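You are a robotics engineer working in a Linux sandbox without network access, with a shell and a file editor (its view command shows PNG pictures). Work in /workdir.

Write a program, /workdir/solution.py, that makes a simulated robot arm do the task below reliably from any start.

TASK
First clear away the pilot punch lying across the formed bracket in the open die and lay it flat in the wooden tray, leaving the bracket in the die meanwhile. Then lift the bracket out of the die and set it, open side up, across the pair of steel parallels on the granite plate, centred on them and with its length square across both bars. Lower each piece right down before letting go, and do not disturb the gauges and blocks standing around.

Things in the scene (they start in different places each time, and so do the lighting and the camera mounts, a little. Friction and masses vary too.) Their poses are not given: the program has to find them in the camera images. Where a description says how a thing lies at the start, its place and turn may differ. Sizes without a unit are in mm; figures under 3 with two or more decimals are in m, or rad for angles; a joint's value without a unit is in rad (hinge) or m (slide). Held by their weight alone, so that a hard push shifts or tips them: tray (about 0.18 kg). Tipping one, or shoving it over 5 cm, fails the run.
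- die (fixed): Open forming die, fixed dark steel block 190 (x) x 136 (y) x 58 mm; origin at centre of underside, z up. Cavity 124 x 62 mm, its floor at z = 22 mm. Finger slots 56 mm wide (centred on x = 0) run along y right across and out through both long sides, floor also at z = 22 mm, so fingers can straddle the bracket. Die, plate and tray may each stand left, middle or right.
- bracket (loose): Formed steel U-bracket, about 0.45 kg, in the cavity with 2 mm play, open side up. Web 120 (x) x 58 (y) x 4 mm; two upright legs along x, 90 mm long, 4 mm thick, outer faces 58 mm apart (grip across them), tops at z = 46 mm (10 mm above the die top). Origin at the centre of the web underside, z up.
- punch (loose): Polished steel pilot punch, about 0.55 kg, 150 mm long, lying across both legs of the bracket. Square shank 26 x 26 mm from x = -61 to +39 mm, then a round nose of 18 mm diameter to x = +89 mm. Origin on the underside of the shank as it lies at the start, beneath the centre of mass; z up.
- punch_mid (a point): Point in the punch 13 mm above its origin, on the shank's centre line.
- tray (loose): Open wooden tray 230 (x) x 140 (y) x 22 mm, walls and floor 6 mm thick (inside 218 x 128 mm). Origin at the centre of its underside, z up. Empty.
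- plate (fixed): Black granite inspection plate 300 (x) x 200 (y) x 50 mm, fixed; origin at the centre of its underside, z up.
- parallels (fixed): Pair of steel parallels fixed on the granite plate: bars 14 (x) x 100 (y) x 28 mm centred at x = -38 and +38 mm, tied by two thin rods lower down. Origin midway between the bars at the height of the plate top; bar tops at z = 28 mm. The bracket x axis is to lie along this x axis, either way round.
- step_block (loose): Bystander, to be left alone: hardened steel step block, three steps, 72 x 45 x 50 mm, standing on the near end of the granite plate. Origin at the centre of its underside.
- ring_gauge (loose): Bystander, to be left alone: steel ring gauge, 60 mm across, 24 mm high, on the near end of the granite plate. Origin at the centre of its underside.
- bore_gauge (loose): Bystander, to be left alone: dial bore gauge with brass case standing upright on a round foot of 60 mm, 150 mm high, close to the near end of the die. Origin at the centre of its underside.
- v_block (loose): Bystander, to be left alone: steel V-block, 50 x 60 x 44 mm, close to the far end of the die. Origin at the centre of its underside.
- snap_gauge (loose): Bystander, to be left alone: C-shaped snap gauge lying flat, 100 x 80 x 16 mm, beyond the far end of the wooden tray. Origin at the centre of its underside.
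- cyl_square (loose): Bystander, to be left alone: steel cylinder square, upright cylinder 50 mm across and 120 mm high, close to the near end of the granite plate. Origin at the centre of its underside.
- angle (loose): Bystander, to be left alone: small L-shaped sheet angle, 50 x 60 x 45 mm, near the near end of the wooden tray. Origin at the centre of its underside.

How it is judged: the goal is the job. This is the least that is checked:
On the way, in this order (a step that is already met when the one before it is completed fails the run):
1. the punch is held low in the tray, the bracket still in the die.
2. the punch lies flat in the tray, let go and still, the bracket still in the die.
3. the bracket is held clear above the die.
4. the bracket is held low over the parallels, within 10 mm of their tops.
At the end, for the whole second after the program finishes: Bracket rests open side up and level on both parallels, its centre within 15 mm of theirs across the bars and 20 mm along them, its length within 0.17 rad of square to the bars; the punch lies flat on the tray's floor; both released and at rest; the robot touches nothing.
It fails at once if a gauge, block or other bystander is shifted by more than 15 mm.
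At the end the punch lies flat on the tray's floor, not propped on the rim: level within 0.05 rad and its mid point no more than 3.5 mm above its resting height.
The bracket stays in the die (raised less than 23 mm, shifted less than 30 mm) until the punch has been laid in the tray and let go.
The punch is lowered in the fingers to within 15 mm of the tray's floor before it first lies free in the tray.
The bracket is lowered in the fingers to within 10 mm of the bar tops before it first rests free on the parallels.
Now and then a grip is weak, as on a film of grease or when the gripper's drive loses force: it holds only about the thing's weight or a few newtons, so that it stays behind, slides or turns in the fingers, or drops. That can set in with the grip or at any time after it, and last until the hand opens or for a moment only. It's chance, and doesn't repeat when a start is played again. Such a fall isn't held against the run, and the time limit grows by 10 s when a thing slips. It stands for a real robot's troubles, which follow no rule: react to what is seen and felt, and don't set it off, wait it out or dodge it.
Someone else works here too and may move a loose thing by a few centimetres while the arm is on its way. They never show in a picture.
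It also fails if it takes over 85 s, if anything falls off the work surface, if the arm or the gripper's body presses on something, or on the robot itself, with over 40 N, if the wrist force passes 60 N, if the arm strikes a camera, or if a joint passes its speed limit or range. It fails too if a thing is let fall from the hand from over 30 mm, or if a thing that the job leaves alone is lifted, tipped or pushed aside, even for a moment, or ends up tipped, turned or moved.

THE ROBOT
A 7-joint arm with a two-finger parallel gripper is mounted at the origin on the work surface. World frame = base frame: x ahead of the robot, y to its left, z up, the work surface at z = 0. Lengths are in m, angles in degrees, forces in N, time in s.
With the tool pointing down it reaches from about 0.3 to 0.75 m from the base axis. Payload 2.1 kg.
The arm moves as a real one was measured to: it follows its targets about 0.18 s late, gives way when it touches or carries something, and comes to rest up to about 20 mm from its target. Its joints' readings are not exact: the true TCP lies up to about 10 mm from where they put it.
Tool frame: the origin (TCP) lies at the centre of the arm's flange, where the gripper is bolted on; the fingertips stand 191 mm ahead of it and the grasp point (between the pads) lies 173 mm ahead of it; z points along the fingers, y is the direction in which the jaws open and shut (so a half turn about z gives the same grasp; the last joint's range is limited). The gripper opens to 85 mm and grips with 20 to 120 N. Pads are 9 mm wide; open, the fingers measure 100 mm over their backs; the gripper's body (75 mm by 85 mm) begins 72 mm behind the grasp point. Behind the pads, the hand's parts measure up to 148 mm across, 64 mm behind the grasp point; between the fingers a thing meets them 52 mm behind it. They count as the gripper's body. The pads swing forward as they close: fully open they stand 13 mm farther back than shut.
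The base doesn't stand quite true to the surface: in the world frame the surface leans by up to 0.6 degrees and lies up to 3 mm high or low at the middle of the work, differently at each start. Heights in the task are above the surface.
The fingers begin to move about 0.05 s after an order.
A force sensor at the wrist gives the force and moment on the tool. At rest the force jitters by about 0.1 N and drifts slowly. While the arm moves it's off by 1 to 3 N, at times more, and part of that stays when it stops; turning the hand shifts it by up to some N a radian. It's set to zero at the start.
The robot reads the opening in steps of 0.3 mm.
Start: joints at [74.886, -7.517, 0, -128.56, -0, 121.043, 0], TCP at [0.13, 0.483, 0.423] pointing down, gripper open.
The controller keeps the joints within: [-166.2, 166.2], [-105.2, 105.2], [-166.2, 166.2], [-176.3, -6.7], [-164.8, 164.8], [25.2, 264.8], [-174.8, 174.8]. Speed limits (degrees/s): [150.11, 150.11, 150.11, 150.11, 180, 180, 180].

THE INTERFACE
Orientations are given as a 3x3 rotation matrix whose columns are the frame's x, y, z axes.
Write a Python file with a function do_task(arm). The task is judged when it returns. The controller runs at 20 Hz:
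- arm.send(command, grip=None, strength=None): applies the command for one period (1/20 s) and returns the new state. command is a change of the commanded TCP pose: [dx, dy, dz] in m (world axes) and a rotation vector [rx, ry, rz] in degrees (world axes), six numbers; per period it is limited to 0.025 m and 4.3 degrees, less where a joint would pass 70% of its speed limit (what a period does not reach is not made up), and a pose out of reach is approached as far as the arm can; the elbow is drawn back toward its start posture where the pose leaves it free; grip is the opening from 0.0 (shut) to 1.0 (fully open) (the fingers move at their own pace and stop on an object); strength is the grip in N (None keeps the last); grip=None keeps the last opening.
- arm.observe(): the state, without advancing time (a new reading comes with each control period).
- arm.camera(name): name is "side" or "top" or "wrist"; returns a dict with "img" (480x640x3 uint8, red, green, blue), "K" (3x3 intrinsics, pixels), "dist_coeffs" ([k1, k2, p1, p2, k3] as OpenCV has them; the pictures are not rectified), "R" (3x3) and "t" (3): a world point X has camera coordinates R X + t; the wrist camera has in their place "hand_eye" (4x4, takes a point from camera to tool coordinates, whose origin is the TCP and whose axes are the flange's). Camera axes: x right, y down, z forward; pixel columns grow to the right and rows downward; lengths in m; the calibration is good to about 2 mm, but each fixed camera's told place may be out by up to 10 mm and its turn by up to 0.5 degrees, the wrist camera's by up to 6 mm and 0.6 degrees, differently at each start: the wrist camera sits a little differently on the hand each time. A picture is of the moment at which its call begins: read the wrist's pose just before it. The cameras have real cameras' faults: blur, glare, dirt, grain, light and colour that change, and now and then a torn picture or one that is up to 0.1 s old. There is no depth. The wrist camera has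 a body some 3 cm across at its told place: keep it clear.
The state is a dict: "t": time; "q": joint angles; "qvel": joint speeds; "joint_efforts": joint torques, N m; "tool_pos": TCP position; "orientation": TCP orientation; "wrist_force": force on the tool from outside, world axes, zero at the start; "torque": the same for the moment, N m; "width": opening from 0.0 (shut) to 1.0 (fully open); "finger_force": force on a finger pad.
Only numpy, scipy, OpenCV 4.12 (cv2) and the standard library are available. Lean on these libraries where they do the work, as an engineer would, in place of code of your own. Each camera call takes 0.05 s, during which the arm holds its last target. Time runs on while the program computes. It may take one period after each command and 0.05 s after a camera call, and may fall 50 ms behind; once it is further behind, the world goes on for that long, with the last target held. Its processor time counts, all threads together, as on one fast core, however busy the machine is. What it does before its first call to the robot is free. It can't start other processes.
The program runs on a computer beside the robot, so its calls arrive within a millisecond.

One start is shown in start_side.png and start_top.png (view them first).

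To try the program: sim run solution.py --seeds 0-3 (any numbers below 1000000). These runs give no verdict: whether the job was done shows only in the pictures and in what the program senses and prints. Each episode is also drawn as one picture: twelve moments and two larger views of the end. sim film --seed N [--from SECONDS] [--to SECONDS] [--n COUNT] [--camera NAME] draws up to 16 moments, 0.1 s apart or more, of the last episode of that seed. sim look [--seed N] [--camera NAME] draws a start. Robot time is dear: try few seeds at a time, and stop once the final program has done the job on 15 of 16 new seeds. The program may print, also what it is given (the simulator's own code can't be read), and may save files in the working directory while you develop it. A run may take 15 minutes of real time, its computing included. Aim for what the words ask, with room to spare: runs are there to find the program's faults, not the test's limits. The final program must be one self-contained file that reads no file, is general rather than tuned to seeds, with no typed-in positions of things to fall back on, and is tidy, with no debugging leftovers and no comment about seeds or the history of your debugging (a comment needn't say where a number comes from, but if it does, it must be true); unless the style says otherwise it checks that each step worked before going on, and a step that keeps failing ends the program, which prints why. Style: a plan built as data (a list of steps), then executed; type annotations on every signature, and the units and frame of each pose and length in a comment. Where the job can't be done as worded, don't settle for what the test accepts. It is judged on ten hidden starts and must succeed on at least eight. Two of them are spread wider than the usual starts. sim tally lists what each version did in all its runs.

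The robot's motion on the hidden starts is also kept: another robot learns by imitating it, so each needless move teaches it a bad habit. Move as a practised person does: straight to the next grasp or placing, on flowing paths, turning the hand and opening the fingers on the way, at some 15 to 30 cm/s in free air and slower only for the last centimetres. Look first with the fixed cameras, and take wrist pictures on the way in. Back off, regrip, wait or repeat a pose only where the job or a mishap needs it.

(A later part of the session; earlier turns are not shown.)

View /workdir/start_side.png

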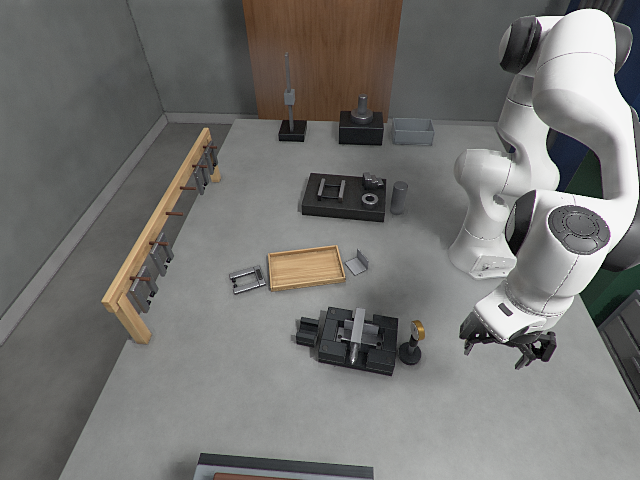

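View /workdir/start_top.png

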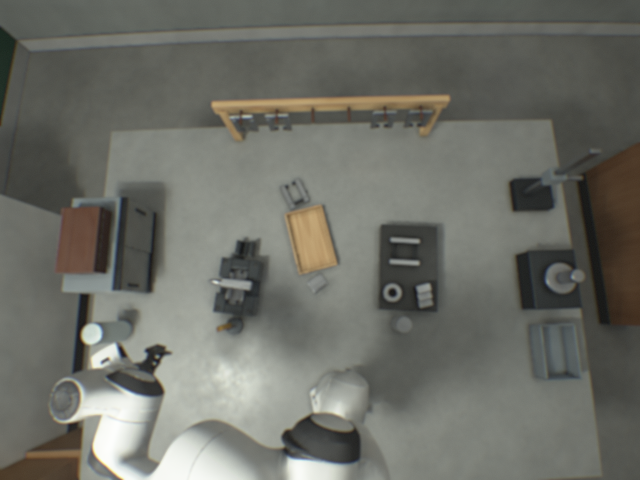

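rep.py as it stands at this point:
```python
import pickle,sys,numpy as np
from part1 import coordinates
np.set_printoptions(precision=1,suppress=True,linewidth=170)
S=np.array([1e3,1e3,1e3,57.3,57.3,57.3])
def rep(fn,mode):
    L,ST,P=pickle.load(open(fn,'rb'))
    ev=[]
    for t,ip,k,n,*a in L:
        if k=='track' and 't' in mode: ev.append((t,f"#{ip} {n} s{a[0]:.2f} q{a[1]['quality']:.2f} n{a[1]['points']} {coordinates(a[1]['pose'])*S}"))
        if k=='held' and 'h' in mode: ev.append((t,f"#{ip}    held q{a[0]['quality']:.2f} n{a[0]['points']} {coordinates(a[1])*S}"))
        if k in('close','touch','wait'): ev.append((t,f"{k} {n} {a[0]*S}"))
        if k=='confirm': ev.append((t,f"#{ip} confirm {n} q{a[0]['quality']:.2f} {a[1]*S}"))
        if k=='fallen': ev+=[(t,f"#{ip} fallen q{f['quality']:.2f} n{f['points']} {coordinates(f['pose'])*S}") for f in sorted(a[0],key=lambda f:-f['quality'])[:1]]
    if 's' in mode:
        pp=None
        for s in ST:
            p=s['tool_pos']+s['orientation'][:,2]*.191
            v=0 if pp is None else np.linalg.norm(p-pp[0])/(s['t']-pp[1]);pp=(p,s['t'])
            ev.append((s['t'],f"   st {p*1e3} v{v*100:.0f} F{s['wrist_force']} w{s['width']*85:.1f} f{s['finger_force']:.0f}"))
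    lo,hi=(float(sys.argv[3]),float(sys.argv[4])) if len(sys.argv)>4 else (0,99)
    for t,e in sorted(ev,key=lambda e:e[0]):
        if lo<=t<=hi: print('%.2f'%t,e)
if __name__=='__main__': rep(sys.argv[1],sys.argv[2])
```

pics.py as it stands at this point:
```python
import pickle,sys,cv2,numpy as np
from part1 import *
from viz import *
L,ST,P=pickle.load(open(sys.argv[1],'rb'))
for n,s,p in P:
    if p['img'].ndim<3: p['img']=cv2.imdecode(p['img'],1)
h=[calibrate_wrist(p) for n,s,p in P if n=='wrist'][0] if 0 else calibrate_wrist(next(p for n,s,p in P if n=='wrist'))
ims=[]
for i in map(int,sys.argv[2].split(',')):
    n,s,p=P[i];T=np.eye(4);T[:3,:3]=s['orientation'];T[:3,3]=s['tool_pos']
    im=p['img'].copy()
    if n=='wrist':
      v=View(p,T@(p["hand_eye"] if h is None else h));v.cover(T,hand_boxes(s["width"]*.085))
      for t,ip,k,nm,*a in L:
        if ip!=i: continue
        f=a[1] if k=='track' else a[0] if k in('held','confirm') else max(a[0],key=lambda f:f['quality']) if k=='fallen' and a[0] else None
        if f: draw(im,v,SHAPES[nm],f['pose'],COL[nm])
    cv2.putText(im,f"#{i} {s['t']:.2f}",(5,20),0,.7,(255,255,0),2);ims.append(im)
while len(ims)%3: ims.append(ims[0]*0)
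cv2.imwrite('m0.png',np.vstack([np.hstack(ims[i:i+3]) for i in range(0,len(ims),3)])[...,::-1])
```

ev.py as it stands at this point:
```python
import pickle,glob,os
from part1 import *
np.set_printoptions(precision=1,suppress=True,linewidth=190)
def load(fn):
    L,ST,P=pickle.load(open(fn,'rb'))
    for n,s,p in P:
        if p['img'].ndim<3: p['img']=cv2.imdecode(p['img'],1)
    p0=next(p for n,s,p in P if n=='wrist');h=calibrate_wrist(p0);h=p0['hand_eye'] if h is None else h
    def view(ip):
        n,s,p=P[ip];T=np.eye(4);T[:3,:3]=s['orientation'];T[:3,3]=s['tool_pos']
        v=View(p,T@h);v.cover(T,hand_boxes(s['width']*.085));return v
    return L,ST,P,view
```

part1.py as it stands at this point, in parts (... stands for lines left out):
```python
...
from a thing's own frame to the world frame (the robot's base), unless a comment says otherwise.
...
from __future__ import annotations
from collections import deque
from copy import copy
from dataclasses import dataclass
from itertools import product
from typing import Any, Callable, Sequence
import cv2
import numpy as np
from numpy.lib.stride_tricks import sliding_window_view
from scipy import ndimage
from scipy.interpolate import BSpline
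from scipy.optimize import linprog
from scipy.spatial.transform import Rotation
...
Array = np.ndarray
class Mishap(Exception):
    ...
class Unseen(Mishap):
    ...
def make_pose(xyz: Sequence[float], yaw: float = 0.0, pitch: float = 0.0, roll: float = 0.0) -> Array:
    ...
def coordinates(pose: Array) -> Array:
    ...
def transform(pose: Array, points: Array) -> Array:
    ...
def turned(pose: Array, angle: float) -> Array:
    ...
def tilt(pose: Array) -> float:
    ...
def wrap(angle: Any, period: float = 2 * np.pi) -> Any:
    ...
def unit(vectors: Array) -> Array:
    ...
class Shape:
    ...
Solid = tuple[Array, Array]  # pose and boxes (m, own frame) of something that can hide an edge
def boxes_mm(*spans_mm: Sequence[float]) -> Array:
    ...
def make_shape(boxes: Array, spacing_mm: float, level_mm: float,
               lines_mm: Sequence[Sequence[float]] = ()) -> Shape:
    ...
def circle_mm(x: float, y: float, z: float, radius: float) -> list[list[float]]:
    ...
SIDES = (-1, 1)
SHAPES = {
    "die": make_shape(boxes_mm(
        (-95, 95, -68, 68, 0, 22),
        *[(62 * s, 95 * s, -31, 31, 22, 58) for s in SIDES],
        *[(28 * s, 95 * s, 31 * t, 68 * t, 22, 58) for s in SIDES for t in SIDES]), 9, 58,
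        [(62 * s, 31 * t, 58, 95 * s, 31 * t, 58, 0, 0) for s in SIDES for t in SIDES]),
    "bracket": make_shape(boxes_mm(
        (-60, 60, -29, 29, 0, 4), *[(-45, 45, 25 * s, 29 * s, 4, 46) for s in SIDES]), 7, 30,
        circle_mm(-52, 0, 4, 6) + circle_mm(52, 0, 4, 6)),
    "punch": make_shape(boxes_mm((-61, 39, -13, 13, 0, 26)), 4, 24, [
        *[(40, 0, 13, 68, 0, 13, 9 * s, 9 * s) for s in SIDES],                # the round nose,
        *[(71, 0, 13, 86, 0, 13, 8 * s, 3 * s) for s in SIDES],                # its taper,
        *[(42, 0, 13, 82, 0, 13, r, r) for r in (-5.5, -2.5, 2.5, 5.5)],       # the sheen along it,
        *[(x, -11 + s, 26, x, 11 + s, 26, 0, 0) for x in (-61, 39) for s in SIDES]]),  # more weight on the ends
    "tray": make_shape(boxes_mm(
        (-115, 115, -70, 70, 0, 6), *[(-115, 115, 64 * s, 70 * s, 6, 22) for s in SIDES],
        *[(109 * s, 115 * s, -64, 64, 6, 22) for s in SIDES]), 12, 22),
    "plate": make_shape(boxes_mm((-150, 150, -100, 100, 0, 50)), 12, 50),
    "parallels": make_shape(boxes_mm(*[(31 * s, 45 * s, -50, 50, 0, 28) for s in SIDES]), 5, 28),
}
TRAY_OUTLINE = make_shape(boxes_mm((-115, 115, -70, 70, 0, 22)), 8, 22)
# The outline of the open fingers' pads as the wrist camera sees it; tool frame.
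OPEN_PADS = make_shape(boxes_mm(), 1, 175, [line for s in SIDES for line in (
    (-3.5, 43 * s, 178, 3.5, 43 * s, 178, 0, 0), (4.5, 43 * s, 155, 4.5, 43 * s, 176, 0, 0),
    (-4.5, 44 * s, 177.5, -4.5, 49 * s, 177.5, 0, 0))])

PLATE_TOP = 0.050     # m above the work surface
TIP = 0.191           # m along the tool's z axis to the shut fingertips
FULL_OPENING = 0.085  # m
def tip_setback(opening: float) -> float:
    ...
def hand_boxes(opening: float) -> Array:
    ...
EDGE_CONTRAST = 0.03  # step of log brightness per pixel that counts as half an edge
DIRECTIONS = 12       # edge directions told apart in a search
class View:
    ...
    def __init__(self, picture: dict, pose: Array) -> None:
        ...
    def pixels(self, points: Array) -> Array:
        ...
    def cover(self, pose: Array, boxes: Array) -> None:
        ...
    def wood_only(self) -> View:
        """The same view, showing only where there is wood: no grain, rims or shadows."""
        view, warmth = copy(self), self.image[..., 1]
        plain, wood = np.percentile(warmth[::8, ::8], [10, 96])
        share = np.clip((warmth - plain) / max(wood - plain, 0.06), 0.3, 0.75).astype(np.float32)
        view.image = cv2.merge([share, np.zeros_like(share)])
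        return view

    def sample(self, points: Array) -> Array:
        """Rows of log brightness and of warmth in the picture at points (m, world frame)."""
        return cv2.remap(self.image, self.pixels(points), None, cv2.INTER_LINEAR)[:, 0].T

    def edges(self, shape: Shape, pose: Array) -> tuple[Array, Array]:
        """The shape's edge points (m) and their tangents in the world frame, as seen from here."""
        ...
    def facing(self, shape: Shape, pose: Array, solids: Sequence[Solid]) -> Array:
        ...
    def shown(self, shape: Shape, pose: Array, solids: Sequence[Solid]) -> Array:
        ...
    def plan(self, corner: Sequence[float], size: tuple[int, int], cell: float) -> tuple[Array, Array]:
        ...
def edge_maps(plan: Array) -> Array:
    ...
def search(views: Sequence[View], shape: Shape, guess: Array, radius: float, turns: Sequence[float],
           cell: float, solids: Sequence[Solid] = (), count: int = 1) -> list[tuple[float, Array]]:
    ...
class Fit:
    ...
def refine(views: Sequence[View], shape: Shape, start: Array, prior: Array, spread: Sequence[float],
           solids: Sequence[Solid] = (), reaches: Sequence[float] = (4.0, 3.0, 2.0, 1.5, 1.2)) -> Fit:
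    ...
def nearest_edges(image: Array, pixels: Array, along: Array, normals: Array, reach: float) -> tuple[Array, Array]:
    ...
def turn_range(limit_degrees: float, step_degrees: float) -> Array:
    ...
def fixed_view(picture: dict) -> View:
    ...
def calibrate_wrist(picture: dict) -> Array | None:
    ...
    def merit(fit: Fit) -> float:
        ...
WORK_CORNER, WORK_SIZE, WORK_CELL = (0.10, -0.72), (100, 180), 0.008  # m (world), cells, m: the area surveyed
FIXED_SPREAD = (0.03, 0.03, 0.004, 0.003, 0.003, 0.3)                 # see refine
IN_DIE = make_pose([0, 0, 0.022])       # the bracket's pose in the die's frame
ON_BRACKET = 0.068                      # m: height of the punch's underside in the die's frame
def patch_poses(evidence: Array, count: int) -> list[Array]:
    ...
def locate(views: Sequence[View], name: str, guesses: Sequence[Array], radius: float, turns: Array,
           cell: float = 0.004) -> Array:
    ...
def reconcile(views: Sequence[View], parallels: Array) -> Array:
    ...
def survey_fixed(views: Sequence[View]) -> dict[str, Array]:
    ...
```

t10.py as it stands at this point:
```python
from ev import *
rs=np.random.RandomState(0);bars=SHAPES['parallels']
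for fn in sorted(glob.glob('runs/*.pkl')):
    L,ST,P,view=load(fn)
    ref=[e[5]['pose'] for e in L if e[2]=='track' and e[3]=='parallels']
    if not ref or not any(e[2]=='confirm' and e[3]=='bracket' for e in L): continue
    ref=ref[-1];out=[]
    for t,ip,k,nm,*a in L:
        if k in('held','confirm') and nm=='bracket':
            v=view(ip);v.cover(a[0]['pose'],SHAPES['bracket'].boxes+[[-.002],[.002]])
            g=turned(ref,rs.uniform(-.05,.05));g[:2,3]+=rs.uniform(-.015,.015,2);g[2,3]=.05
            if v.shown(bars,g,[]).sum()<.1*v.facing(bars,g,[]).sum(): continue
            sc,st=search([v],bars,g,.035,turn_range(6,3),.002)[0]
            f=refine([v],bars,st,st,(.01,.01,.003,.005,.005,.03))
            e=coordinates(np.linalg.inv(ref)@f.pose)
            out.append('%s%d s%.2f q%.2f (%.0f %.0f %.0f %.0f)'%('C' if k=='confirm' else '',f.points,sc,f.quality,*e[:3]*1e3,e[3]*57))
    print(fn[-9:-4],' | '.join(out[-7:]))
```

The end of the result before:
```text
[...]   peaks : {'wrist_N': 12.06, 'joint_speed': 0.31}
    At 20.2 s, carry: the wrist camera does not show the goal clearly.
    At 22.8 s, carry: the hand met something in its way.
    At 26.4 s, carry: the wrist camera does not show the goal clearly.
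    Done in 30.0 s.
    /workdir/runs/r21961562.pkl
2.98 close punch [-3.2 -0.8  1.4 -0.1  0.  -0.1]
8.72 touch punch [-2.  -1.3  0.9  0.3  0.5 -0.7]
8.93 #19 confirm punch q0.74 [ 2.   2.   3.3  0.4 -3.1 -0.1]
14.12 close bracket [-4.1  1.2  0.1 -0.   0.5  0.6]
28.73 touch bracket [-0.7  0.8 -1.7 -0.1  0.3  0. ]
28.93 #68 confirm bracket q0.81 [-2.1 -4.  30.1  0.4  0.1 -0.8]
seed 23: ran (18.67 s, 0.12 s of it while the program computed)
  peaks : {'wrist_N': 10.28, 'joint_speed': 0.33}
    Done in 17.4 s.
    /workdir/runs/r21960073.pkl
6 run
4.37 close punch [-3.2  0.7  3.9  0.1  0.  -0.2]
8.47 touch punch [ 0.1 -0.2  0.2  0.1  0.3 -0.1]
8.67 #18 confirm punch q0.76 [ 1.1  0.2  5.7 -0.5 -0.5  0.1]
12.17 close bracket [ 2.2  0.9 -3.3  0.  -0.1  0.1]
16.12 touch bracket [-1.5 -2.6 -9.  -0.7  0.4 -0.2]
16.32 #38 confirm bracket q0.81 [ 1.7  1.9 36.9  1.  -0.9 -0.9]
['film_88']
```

```bash
cd /workdir; python3 rep.py runs/r21957456.pkl t 13 17.5 | head -12; python3 rep.py runs/r21961562.pkl t 16 29 | cut -c1-90| awk 'NR<8||NR%3==0'; python3 rep.py runs/r21961562.pkl s 22.2 22.9;  python3 rep.py runs/r21960073.pkl th 14 17; python3 pics.py runs/r21957456.pkl 30,31,32,33,34,36; cp m0.png a.png; python3 pics.py runs/r21961562.pkl 31,32,33,34,36,45; python3 -c "
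import cv2,numpy as np
cv2.imwrite('m0.png',np.vstack([cv2.imread(f) for f in('a.png','m0.png')]))"
```

View /workdir/m0.png

```text
13.60 #31 parallels s0.59 q0.64 n63 [516.5 -74.5  48.7  -2.6  -0.    0. ]
13.80 #32 parallels s0.26 q0.50 n45 [514.9 -75.5  48.7  -2.6  -0.    0. ]
14.60 #36 parallels s0.14 q0.33 n19 [513.8 -73.1  48.7  -2.6  -0.    0. ]
15.40 #40 parallels s0.16 q0.45 n20 [522.3 -71.4  48.7  -2.6  -0.    0. ]
15.60 #41 parallels s0.16 q0.41 n24 [522.1 -71.4  48.7  -2.6  -0.    0. ]
15.80 #42 parallels s0.16 q0.29 n19 [513.7 -73.5  48.7  -2.6  -0.    0. ]
16.00 #43 parallels s0.15 q0.30 n26 [514.  -72.1  48.7  -2.6  -0.    0. ]
17.45 #44 parallels s0.47 q0.49 n121 [514.4 -80.5  55.5  -0.6   0.    0. ]
16.12 #30 parallels s0.35 q0.39 n112 [562.6  21.2  43.1  -5.3  -0.    0. ]
16.32 #31 parallels s0.38 q0.42 n100 [560.6  16.8  43.1  -5.3  -0.    0. ]
16.52 #32 parallels s0.25 q0.25 n51 [558.4  14.5  43.1  -5.3  -0.    0. ]
17.32 #36 parallels s0.11 q0.79 n16 [568.3  15.   43.1  -5.3  -0.    0. ]
17.52 #37 parallels s0.11 q0.71 n18 [568.   14.9  43.1  -5.3  -0.    0. ]
17.73 #38 parallels s0.12 q0.75 n18 [568.   15.   43.1  -5.3  -0.    0. ]
17.93 #39 parallels s0.12 q0.73 n18 [568.   14.9  43.1  -5.3  -0.    0. ]
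18.32 #41 parallels s0.10 q0.72 n20 [568.   14.9  43.1  -5.3  -0.    0. ]
20.23 #44 parallels s0.62 q0.71 n175 [564.6  11.7  49.6  -5.8  -0.1  -0. ]
20.82 #47 parallels s0.62 q0.73 n124 [565.2  13.7  50.2  -6.   -0.1  -0. ]
22.82 #50 parallels s0.15 q0.53 n35 [566.2  15.1  50.3  -6.6  -0.   -0. ]
23.43 #53 parallels s0.22 q0.63 n20 [566.2  12.9  50.4  -6.7  -0.   -0. ]
26.48 #62 parallels s0.62 q0.76 n175 [564.7  11.8  49.2  -6.   -0.1  -0. ]
27.07 #65 parallels s0.67 q0.79 n135 [565.4  14.1  49.7  -6.1  -0.1  -0. ]
28.93 #68 parallels s0.14 q0.69 n30 [566.4  14.4  50.1  -5.9  -0.1  -0. ]
22.23    st [568.4  13.   83.7] v5 F[-10.    3.5  32.3] w56.2 f73
22.27    st [569.2  13.1  83.8] v2 F[-1.9  0.   2.6] w56.2 f69
22.32    st [569.4  13.2  83.8] v0 F[-1.5  0.6  3.3] w56.2 f68
22.38    st [569.5  13.2  83.9] v0 F[-0.5  0.3 -1.2] w56.2 f68
22.43    st [569.5  13.2  84. ] v0 F[-0.5  0.2 -3. ] w56.2 f68
22.48    st [569.5  13.2  84. ] v0 F[-0.6  0.1 -2.9] w56.2 f68
22.52    st [569.5  13.2  84. ] v0 F[-0.4  0.1 -3.3] w56.2 f68
22.57    st [569.6  13.2  84.2] v0 F[-0.2  0.1 -4.7] w56.2 f68
22.62    st [569.8  13.2  84.7] v1 F[-0.3  0.3 -5.4] w56.2 f68
22.68    st [570.   13.2  85.8] v2 F[ 0.3  0.1 -5.3] w56.2 f68
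22.73    st [570.1  13.2  87.7] v4 F[-0.1  0.  -5.2] w56.2 f68
22.77    st [570.   13.3  90.7] v6 F[ 0.2 -0.1 -5.3] w56.2 f68
22.82    st [569.8  13.3  94.5] v8 F[-0.2 -0.3 -4.6] w56.2 f68
14.12 #35    held q0.79 n125 [  0.6  -0.3 -10.3   0.1  -1.5   0.1]
14.12 #35 parallels s0.33 q0.40 n52 [ 609.  -341.    50.9   -2.4   -0.     0. ]
14.32 #36    held q0.81 n125 [ 0.2 -0.3 -9.9  0.2 -1.5  0.1]
14.32 #36 parallels s0.21 q0.62 n37 [ 607.7 -342.5   51.    -2.4   -0.     0. ]
14.52 #37    held q0.84 n125 [  0.1  -0.3 -10.1   0.2  -1.9   0. ]
16.12 touch bracket [-1.5 -2.6 -9.  -0.7  0.4 -0.2]
16.32 #38 parallels s0.20 q0.51 n32 [ 605.7 -336.7   50.9   -2.4   -0.     0. ]
16.32 #38 confirm bracket q0.81 [ 1.7  1.9 36.9  1.  -0.9 -0.9]
```

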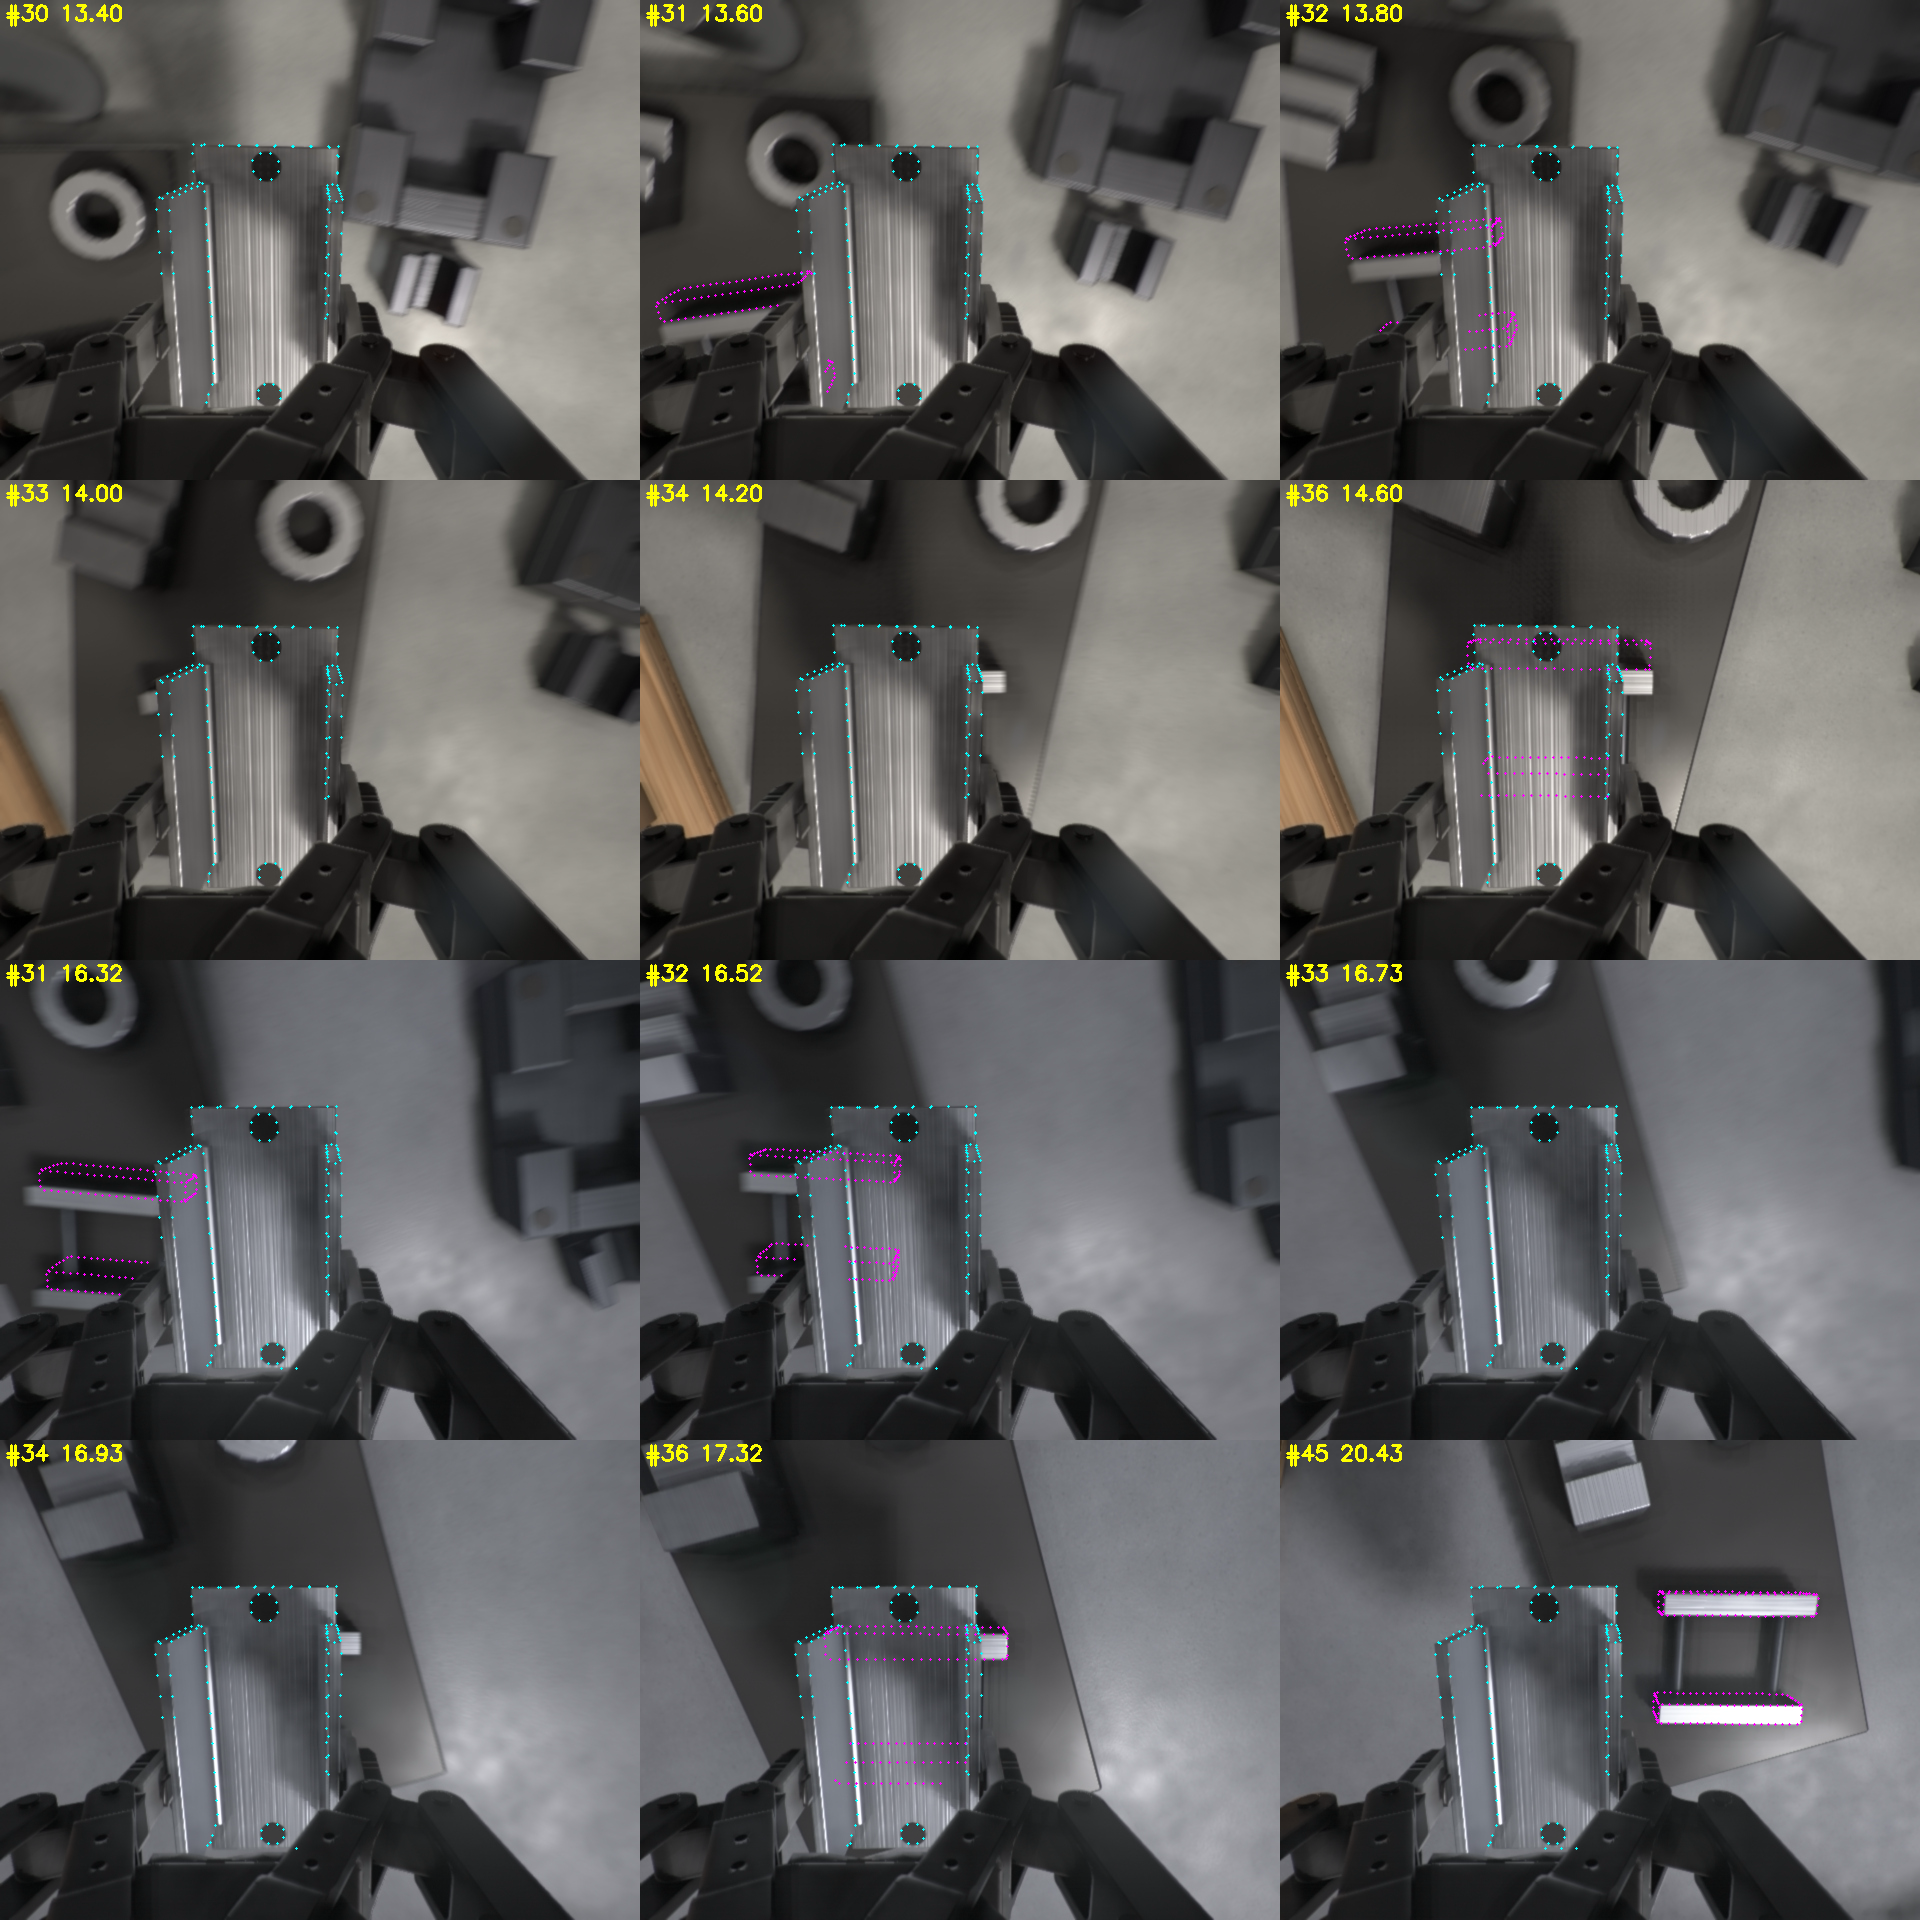

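```bash
cd /workdir; python3 - <<'E'
def rep(s,a,b):
    assert a in s,a
    return s.replace(a,b)
s=open('part1.py').read()
s=rep(s,"    def sample(self",'''    def bars_only(self) -> View:
        """The same view, showing only narrow bright things: no shadows."""
        view = copy(self)
        bright = cv2.morphologyEx(self.image[..., 0].copy(), cv2.MORPH_TOPHAT, np.ones((45, 45), np.uint8))
        view.image = cv2.merge([np.maximum(bright, 0.15), np.zeros_like(bright)])
        return view

    def sample(self''')
s=rep(s,"# The outline of the open",'''BAR_TOPS = make_shape(boxes_mm(), 2.5, 28, [
    *[(x * s, -50, 28, x * s, 50, 28, 0, 0) for x in (31, 45) for s in SIDES],
    *[(31 * s, y, 28, 45 * s, y, 28, 0, 0) for y in (-50, -49.9, 49.9, 50) for s in SIDES]])
# The outline of the open''')
open('part1.py','w').write(s)
E
cat > t10.py <<'E'
from ev import *
import time
rs=np.random.RandomState(0);bars=BAR_TOPS
for fn in sorted(glob.glob('runs/*.pkl')):
    L,ST,P,view=load(fn)
    ref=[e[5]['pose'] for e in L if e[2]=='track' and e[3]=='parallels']
    if not ref or not any(e[2]=='confirm' and e[3]=='bracket' for e in L): continue
    ref=ref[-1];out=[];tt=0
    for t,ip,k,nm,*a in L:
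        if k in('held','confirm') and nm=='bracket':
            v=view(ip);v.cover(a[0]['pose'],SHAPES['bracket'].boxes+[[-.002],[.002]])
            g=turned(ref,rs.uniform(-.03,.03));g[:2,3]+=rs.uniform(-.012,.012,2);g[2,3]=.054
            if v.shown(bars,g,[]).sum()<15: continue
            t0=time.time();v=v.bars_only()
            sc,st=search([v],bars,g,.035,turn_range(6,3),.0015)[0]
            f=refine([v],bars,st,st,(.01,.01,.003,.005,.005,.03));tt=max(tt,time.time()-t0)
            e=coordinates(np.linalg.inv(ref)@f.pose)
            out.append('%s%d %.2f %.2f (%.0f %.0f %.0f %.0f)'%('C' if k=='confirm' else '',f.points,sc,f.quality,*e[:3]*1e3,e[3]*57))
    print(fn[-9:-4],'%.0f'%(tt*1e3),'|'.join(out[:7]+out[7:][-1:]))
E
python3 t10.py
```

View /workdir/pics/film_88_21.png

```text
53601 9 52 0.36 0.94 (-5 -10 4 -1)|120 0.61 0.95 (-3 -6 1 -0)|196 0.80 0.91 (-2 -4 1 -0)|208 0.80 0.87 (-1 -2 2 -0)|170 0.81 0.95 (-0 -1 2 -1)|97 0.45 0.94 (-0 -1 3 -1)|C42 0.24 0.93 (-0 0 2 0)
53708 10 112 0.52 0.89 (-1 -8 -1 1)|189 0.73 0.79 (-0 -4 -1 -1)|208 0.74 0.76 (0 -3 2 -0)|163 0.70 0.89 (1 -0 -0 -0)|83 0.35 0.90 (1 -0 1 -1)|C43 0.16 0.91 (0 -0 -2 -0)
53974 8 25 0.29 0.86 (10 -7 1 6)|88 0.45 0.91 (4 0 4 -0)|175 0.76 0.87 (2 -3 6 -0)|140 0.69 0.93 (1 -4 5 0)|50 0.26 0.93 (-0 -4 1 1)|18 0.08 0.83 (1 3 1 2)|C46 0.22 0.94 (-0 1 2 0)
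54127 9 58 0.29 0.88 (2 4 8 2)|155 0.72 0.91 (1 4 8 2)|162 0.67 0.81 (1 3 8 2)|94 0.37 0.79 (-0 -1 7 2)|32 0.13 0.79 (-2 1 11 1)|C44 0.19 0.89 (1 2 5 2)
73209 8 39 0.37 0.96 (4 -0 0 0)|91 0.75 0.64 (4 -5 1 1)|54 0.31 0.74 (3 -6 1 -2)|C34 0.18 0.98 (-0 1 1 0)
73210 9 100 0.52 0.96 (-4 -11 2 -3)|174 0.76 0.90 (-4 -9 2 -3)|208 0.81 0.84 (-3 -4 2 -3)|197 0.76 0.86 (-3 -4 4 -3)|146 0.63 0.78 (-3 -3 5 -4)|57 0.28 0.96 (-3 -3 3 -4)|C39 0.21 0.98 (-4 -2 2 -3)
73447 8 12 0.11 0.74 (0 10 2 -1)|108 0.63 0.95 (2 2 3 -3)|157 0.80 0.92 (0 -5 2 -4)|106 0.50 0.89 (-1 -6 2 -3)|25 0.15 0.86 (-3 -2 2 -3)|23 0.12 0.94 (-4 -3 2 -5)|C38 0.19 0.83 (-3 -2 0 -3)
76277 9 37 0.30 0.99 (3 1 4 0)|137 0.70 0.96 (1 3 7 -0)|163 0.76 0.86 (-1 2 7 -0)|97 0.46 0.73 (-2 -2 5 -0)|20 0.13 0.82 (-0 3 5 2)|C29 0.21 0.90 (1 4 3 2)
76578 8 62 0.30 0.79 (2 -1 2 0)|149 0.74 0.89 (0 1 4 -0)|150 0.66 0.66 (-1 -3 4 -1)|62 0.32 0.68 (-2 -3 0 1)|C26 0.15 0.79 (3 3 -0 4)
06788 7 48 0.37 0.83 (1 0 5 -1)|31 0.33 0.66 (-4 3 5 7)|C38 0.20 0.92 (-0 1 3 0)
11577 8 19 0.17 0.77 (-5 -15 6 4)|68 0.38 0.55 (-0 -10 7 2)|104 0.56 0.40 (1 -7 7 1)|161 0.67 0.63 (2 -3 4 -0)|192 0.80 0.60 (0 -2 8 0)|140 0.63 0.78 (1 -0 7 0)|57 0.30 0.91 (1 -0 4 -0)|C52 0.26 0.91 (-0 -0 0 -0)
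12962 8 64 0.36 0.92 (2 -3 -2 -2)|165 0.82 0.86 (-0 1 -1 -2)|24 0.18 0.64 (17 5 -5 1)|74 0.49 0.93 (-1 -3 -2 -2)|151 0.75 0.87 (-2 -9 -1 -2)|70 0.37 0.88 (-2 -9 -4 -1)|C46 0.18 0.68 (-6 -4 -1 -7)
29813 8 92 0.47 0.94 (-3 -2 -1 1)|162 0.67 0.93 (-2 -2 0 1)|208 0.76 0.88 (-2 -0 1 0)|194 0.75 0.88 (-1 -1 1 1)|114 0.58 0.91 (-1 2 1 -1)|C45 0.20 0.87 (-2 1 0 1)
29989 8 104 0.71 0.55 (1 -6 3 -2)|133 0.53 0.66 (2 -5 2 -2)|162 0.67 0.59 (1 -4 4 -2)|101 0.45 0.59 (-1 -4 6 -2)|C44 0.21 0.78 (-4 -4 6 -5)|28 0.17 0.85 (-4 -3 5 -4)|24 0.28 0.88 (-0 1 5 1)|C40 0.26 0.99 (-2 -2 3 -2)
56747 8 25 0.23 0.76 (-6 -7 3 1)|104 0.51 0.53 (-4 -6 4 -1)|194 0.63 0.41 (-3 -2 0 -3)|183 0.77 0.66 (-2 -3 6 -3)|123 0.45 0.69 (-3 -3 7 -3)|50 0.26 0.90 (-2 -3 5 -3)|C39 0.20 0.92 (-2 -1 4 -3)
57213 9 24 0.22 0.97 (-4 -8 0 -0)|116 0.58 0.94 (-3 -6 -1 0)|208 0.80 0.88 (-3 -5 -0 0)|187 0.77 0.88 (-2 -3 1 0)|189 0.79 0.89 (-1 -2 1 0)|111 0.47 0.92 (-1 -1 1 -1)|48 0.24 0.91 (-0 -1 -0 -1)|C30 0.18 0.92 (1 1 0 1)
57345 8 54 0.28 0.72 (-7 -10 -1 -1)|157 0.70 0.97 (-4 -8 -0 0)|168 0.74 0.90 (-3 -4 1 0)|161 0.67 0.84 (-2 -3 1 -0)|129 0.58 0.86 (-1 -1 1 -1)|60 0.29 0.95 (0 -1 0 -0)|C28 0.16 0.92 (-1 0 -0 0)
57456 8 49 0.35 0.64 (1 -19 -1 -1)|57 0.30 0.80 (2 -1 -1 1)|32 0.15 0.77 (6 5 -2 7)|32 0.18 0.86 (3 2 -2 3)|29 0.19 0.86 (4 3 -2 5)|36 0.22 0.83 (4 3 -1 5)|37 0.20 0.86 (2 1 -2 3)|C29 0.17 0.89 (0 0 -1 0)
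60073 8 55 0.55 0.86 (3 1 4 -2)|97 0.70 0.82 (3 3 5 -0)|71 0.39 0.80 (2 -5 4 -0)|47 0.24 0.76 (1 -5 3 -1)|16 0.08 0.95 (-3 -1 3 1)|C42 0.19 0.86 (-1 3 7 -0)
61562 9 33 0.24 0.92 (7 8 4 4)|69 0.37 0.97 (3 5 4 0)|110 0.50 0.92 (3 -3 2 1)|65 0.33 0.91 (1 -3 3 1)|19 0.16 0.93 (-0 -1 4 -0)|20 0.11 0.92 (4 3 4 6)|21 0.10 0.93 (1 1 4 2)|C29 0.15 0.92 (1 1 3 2)
```

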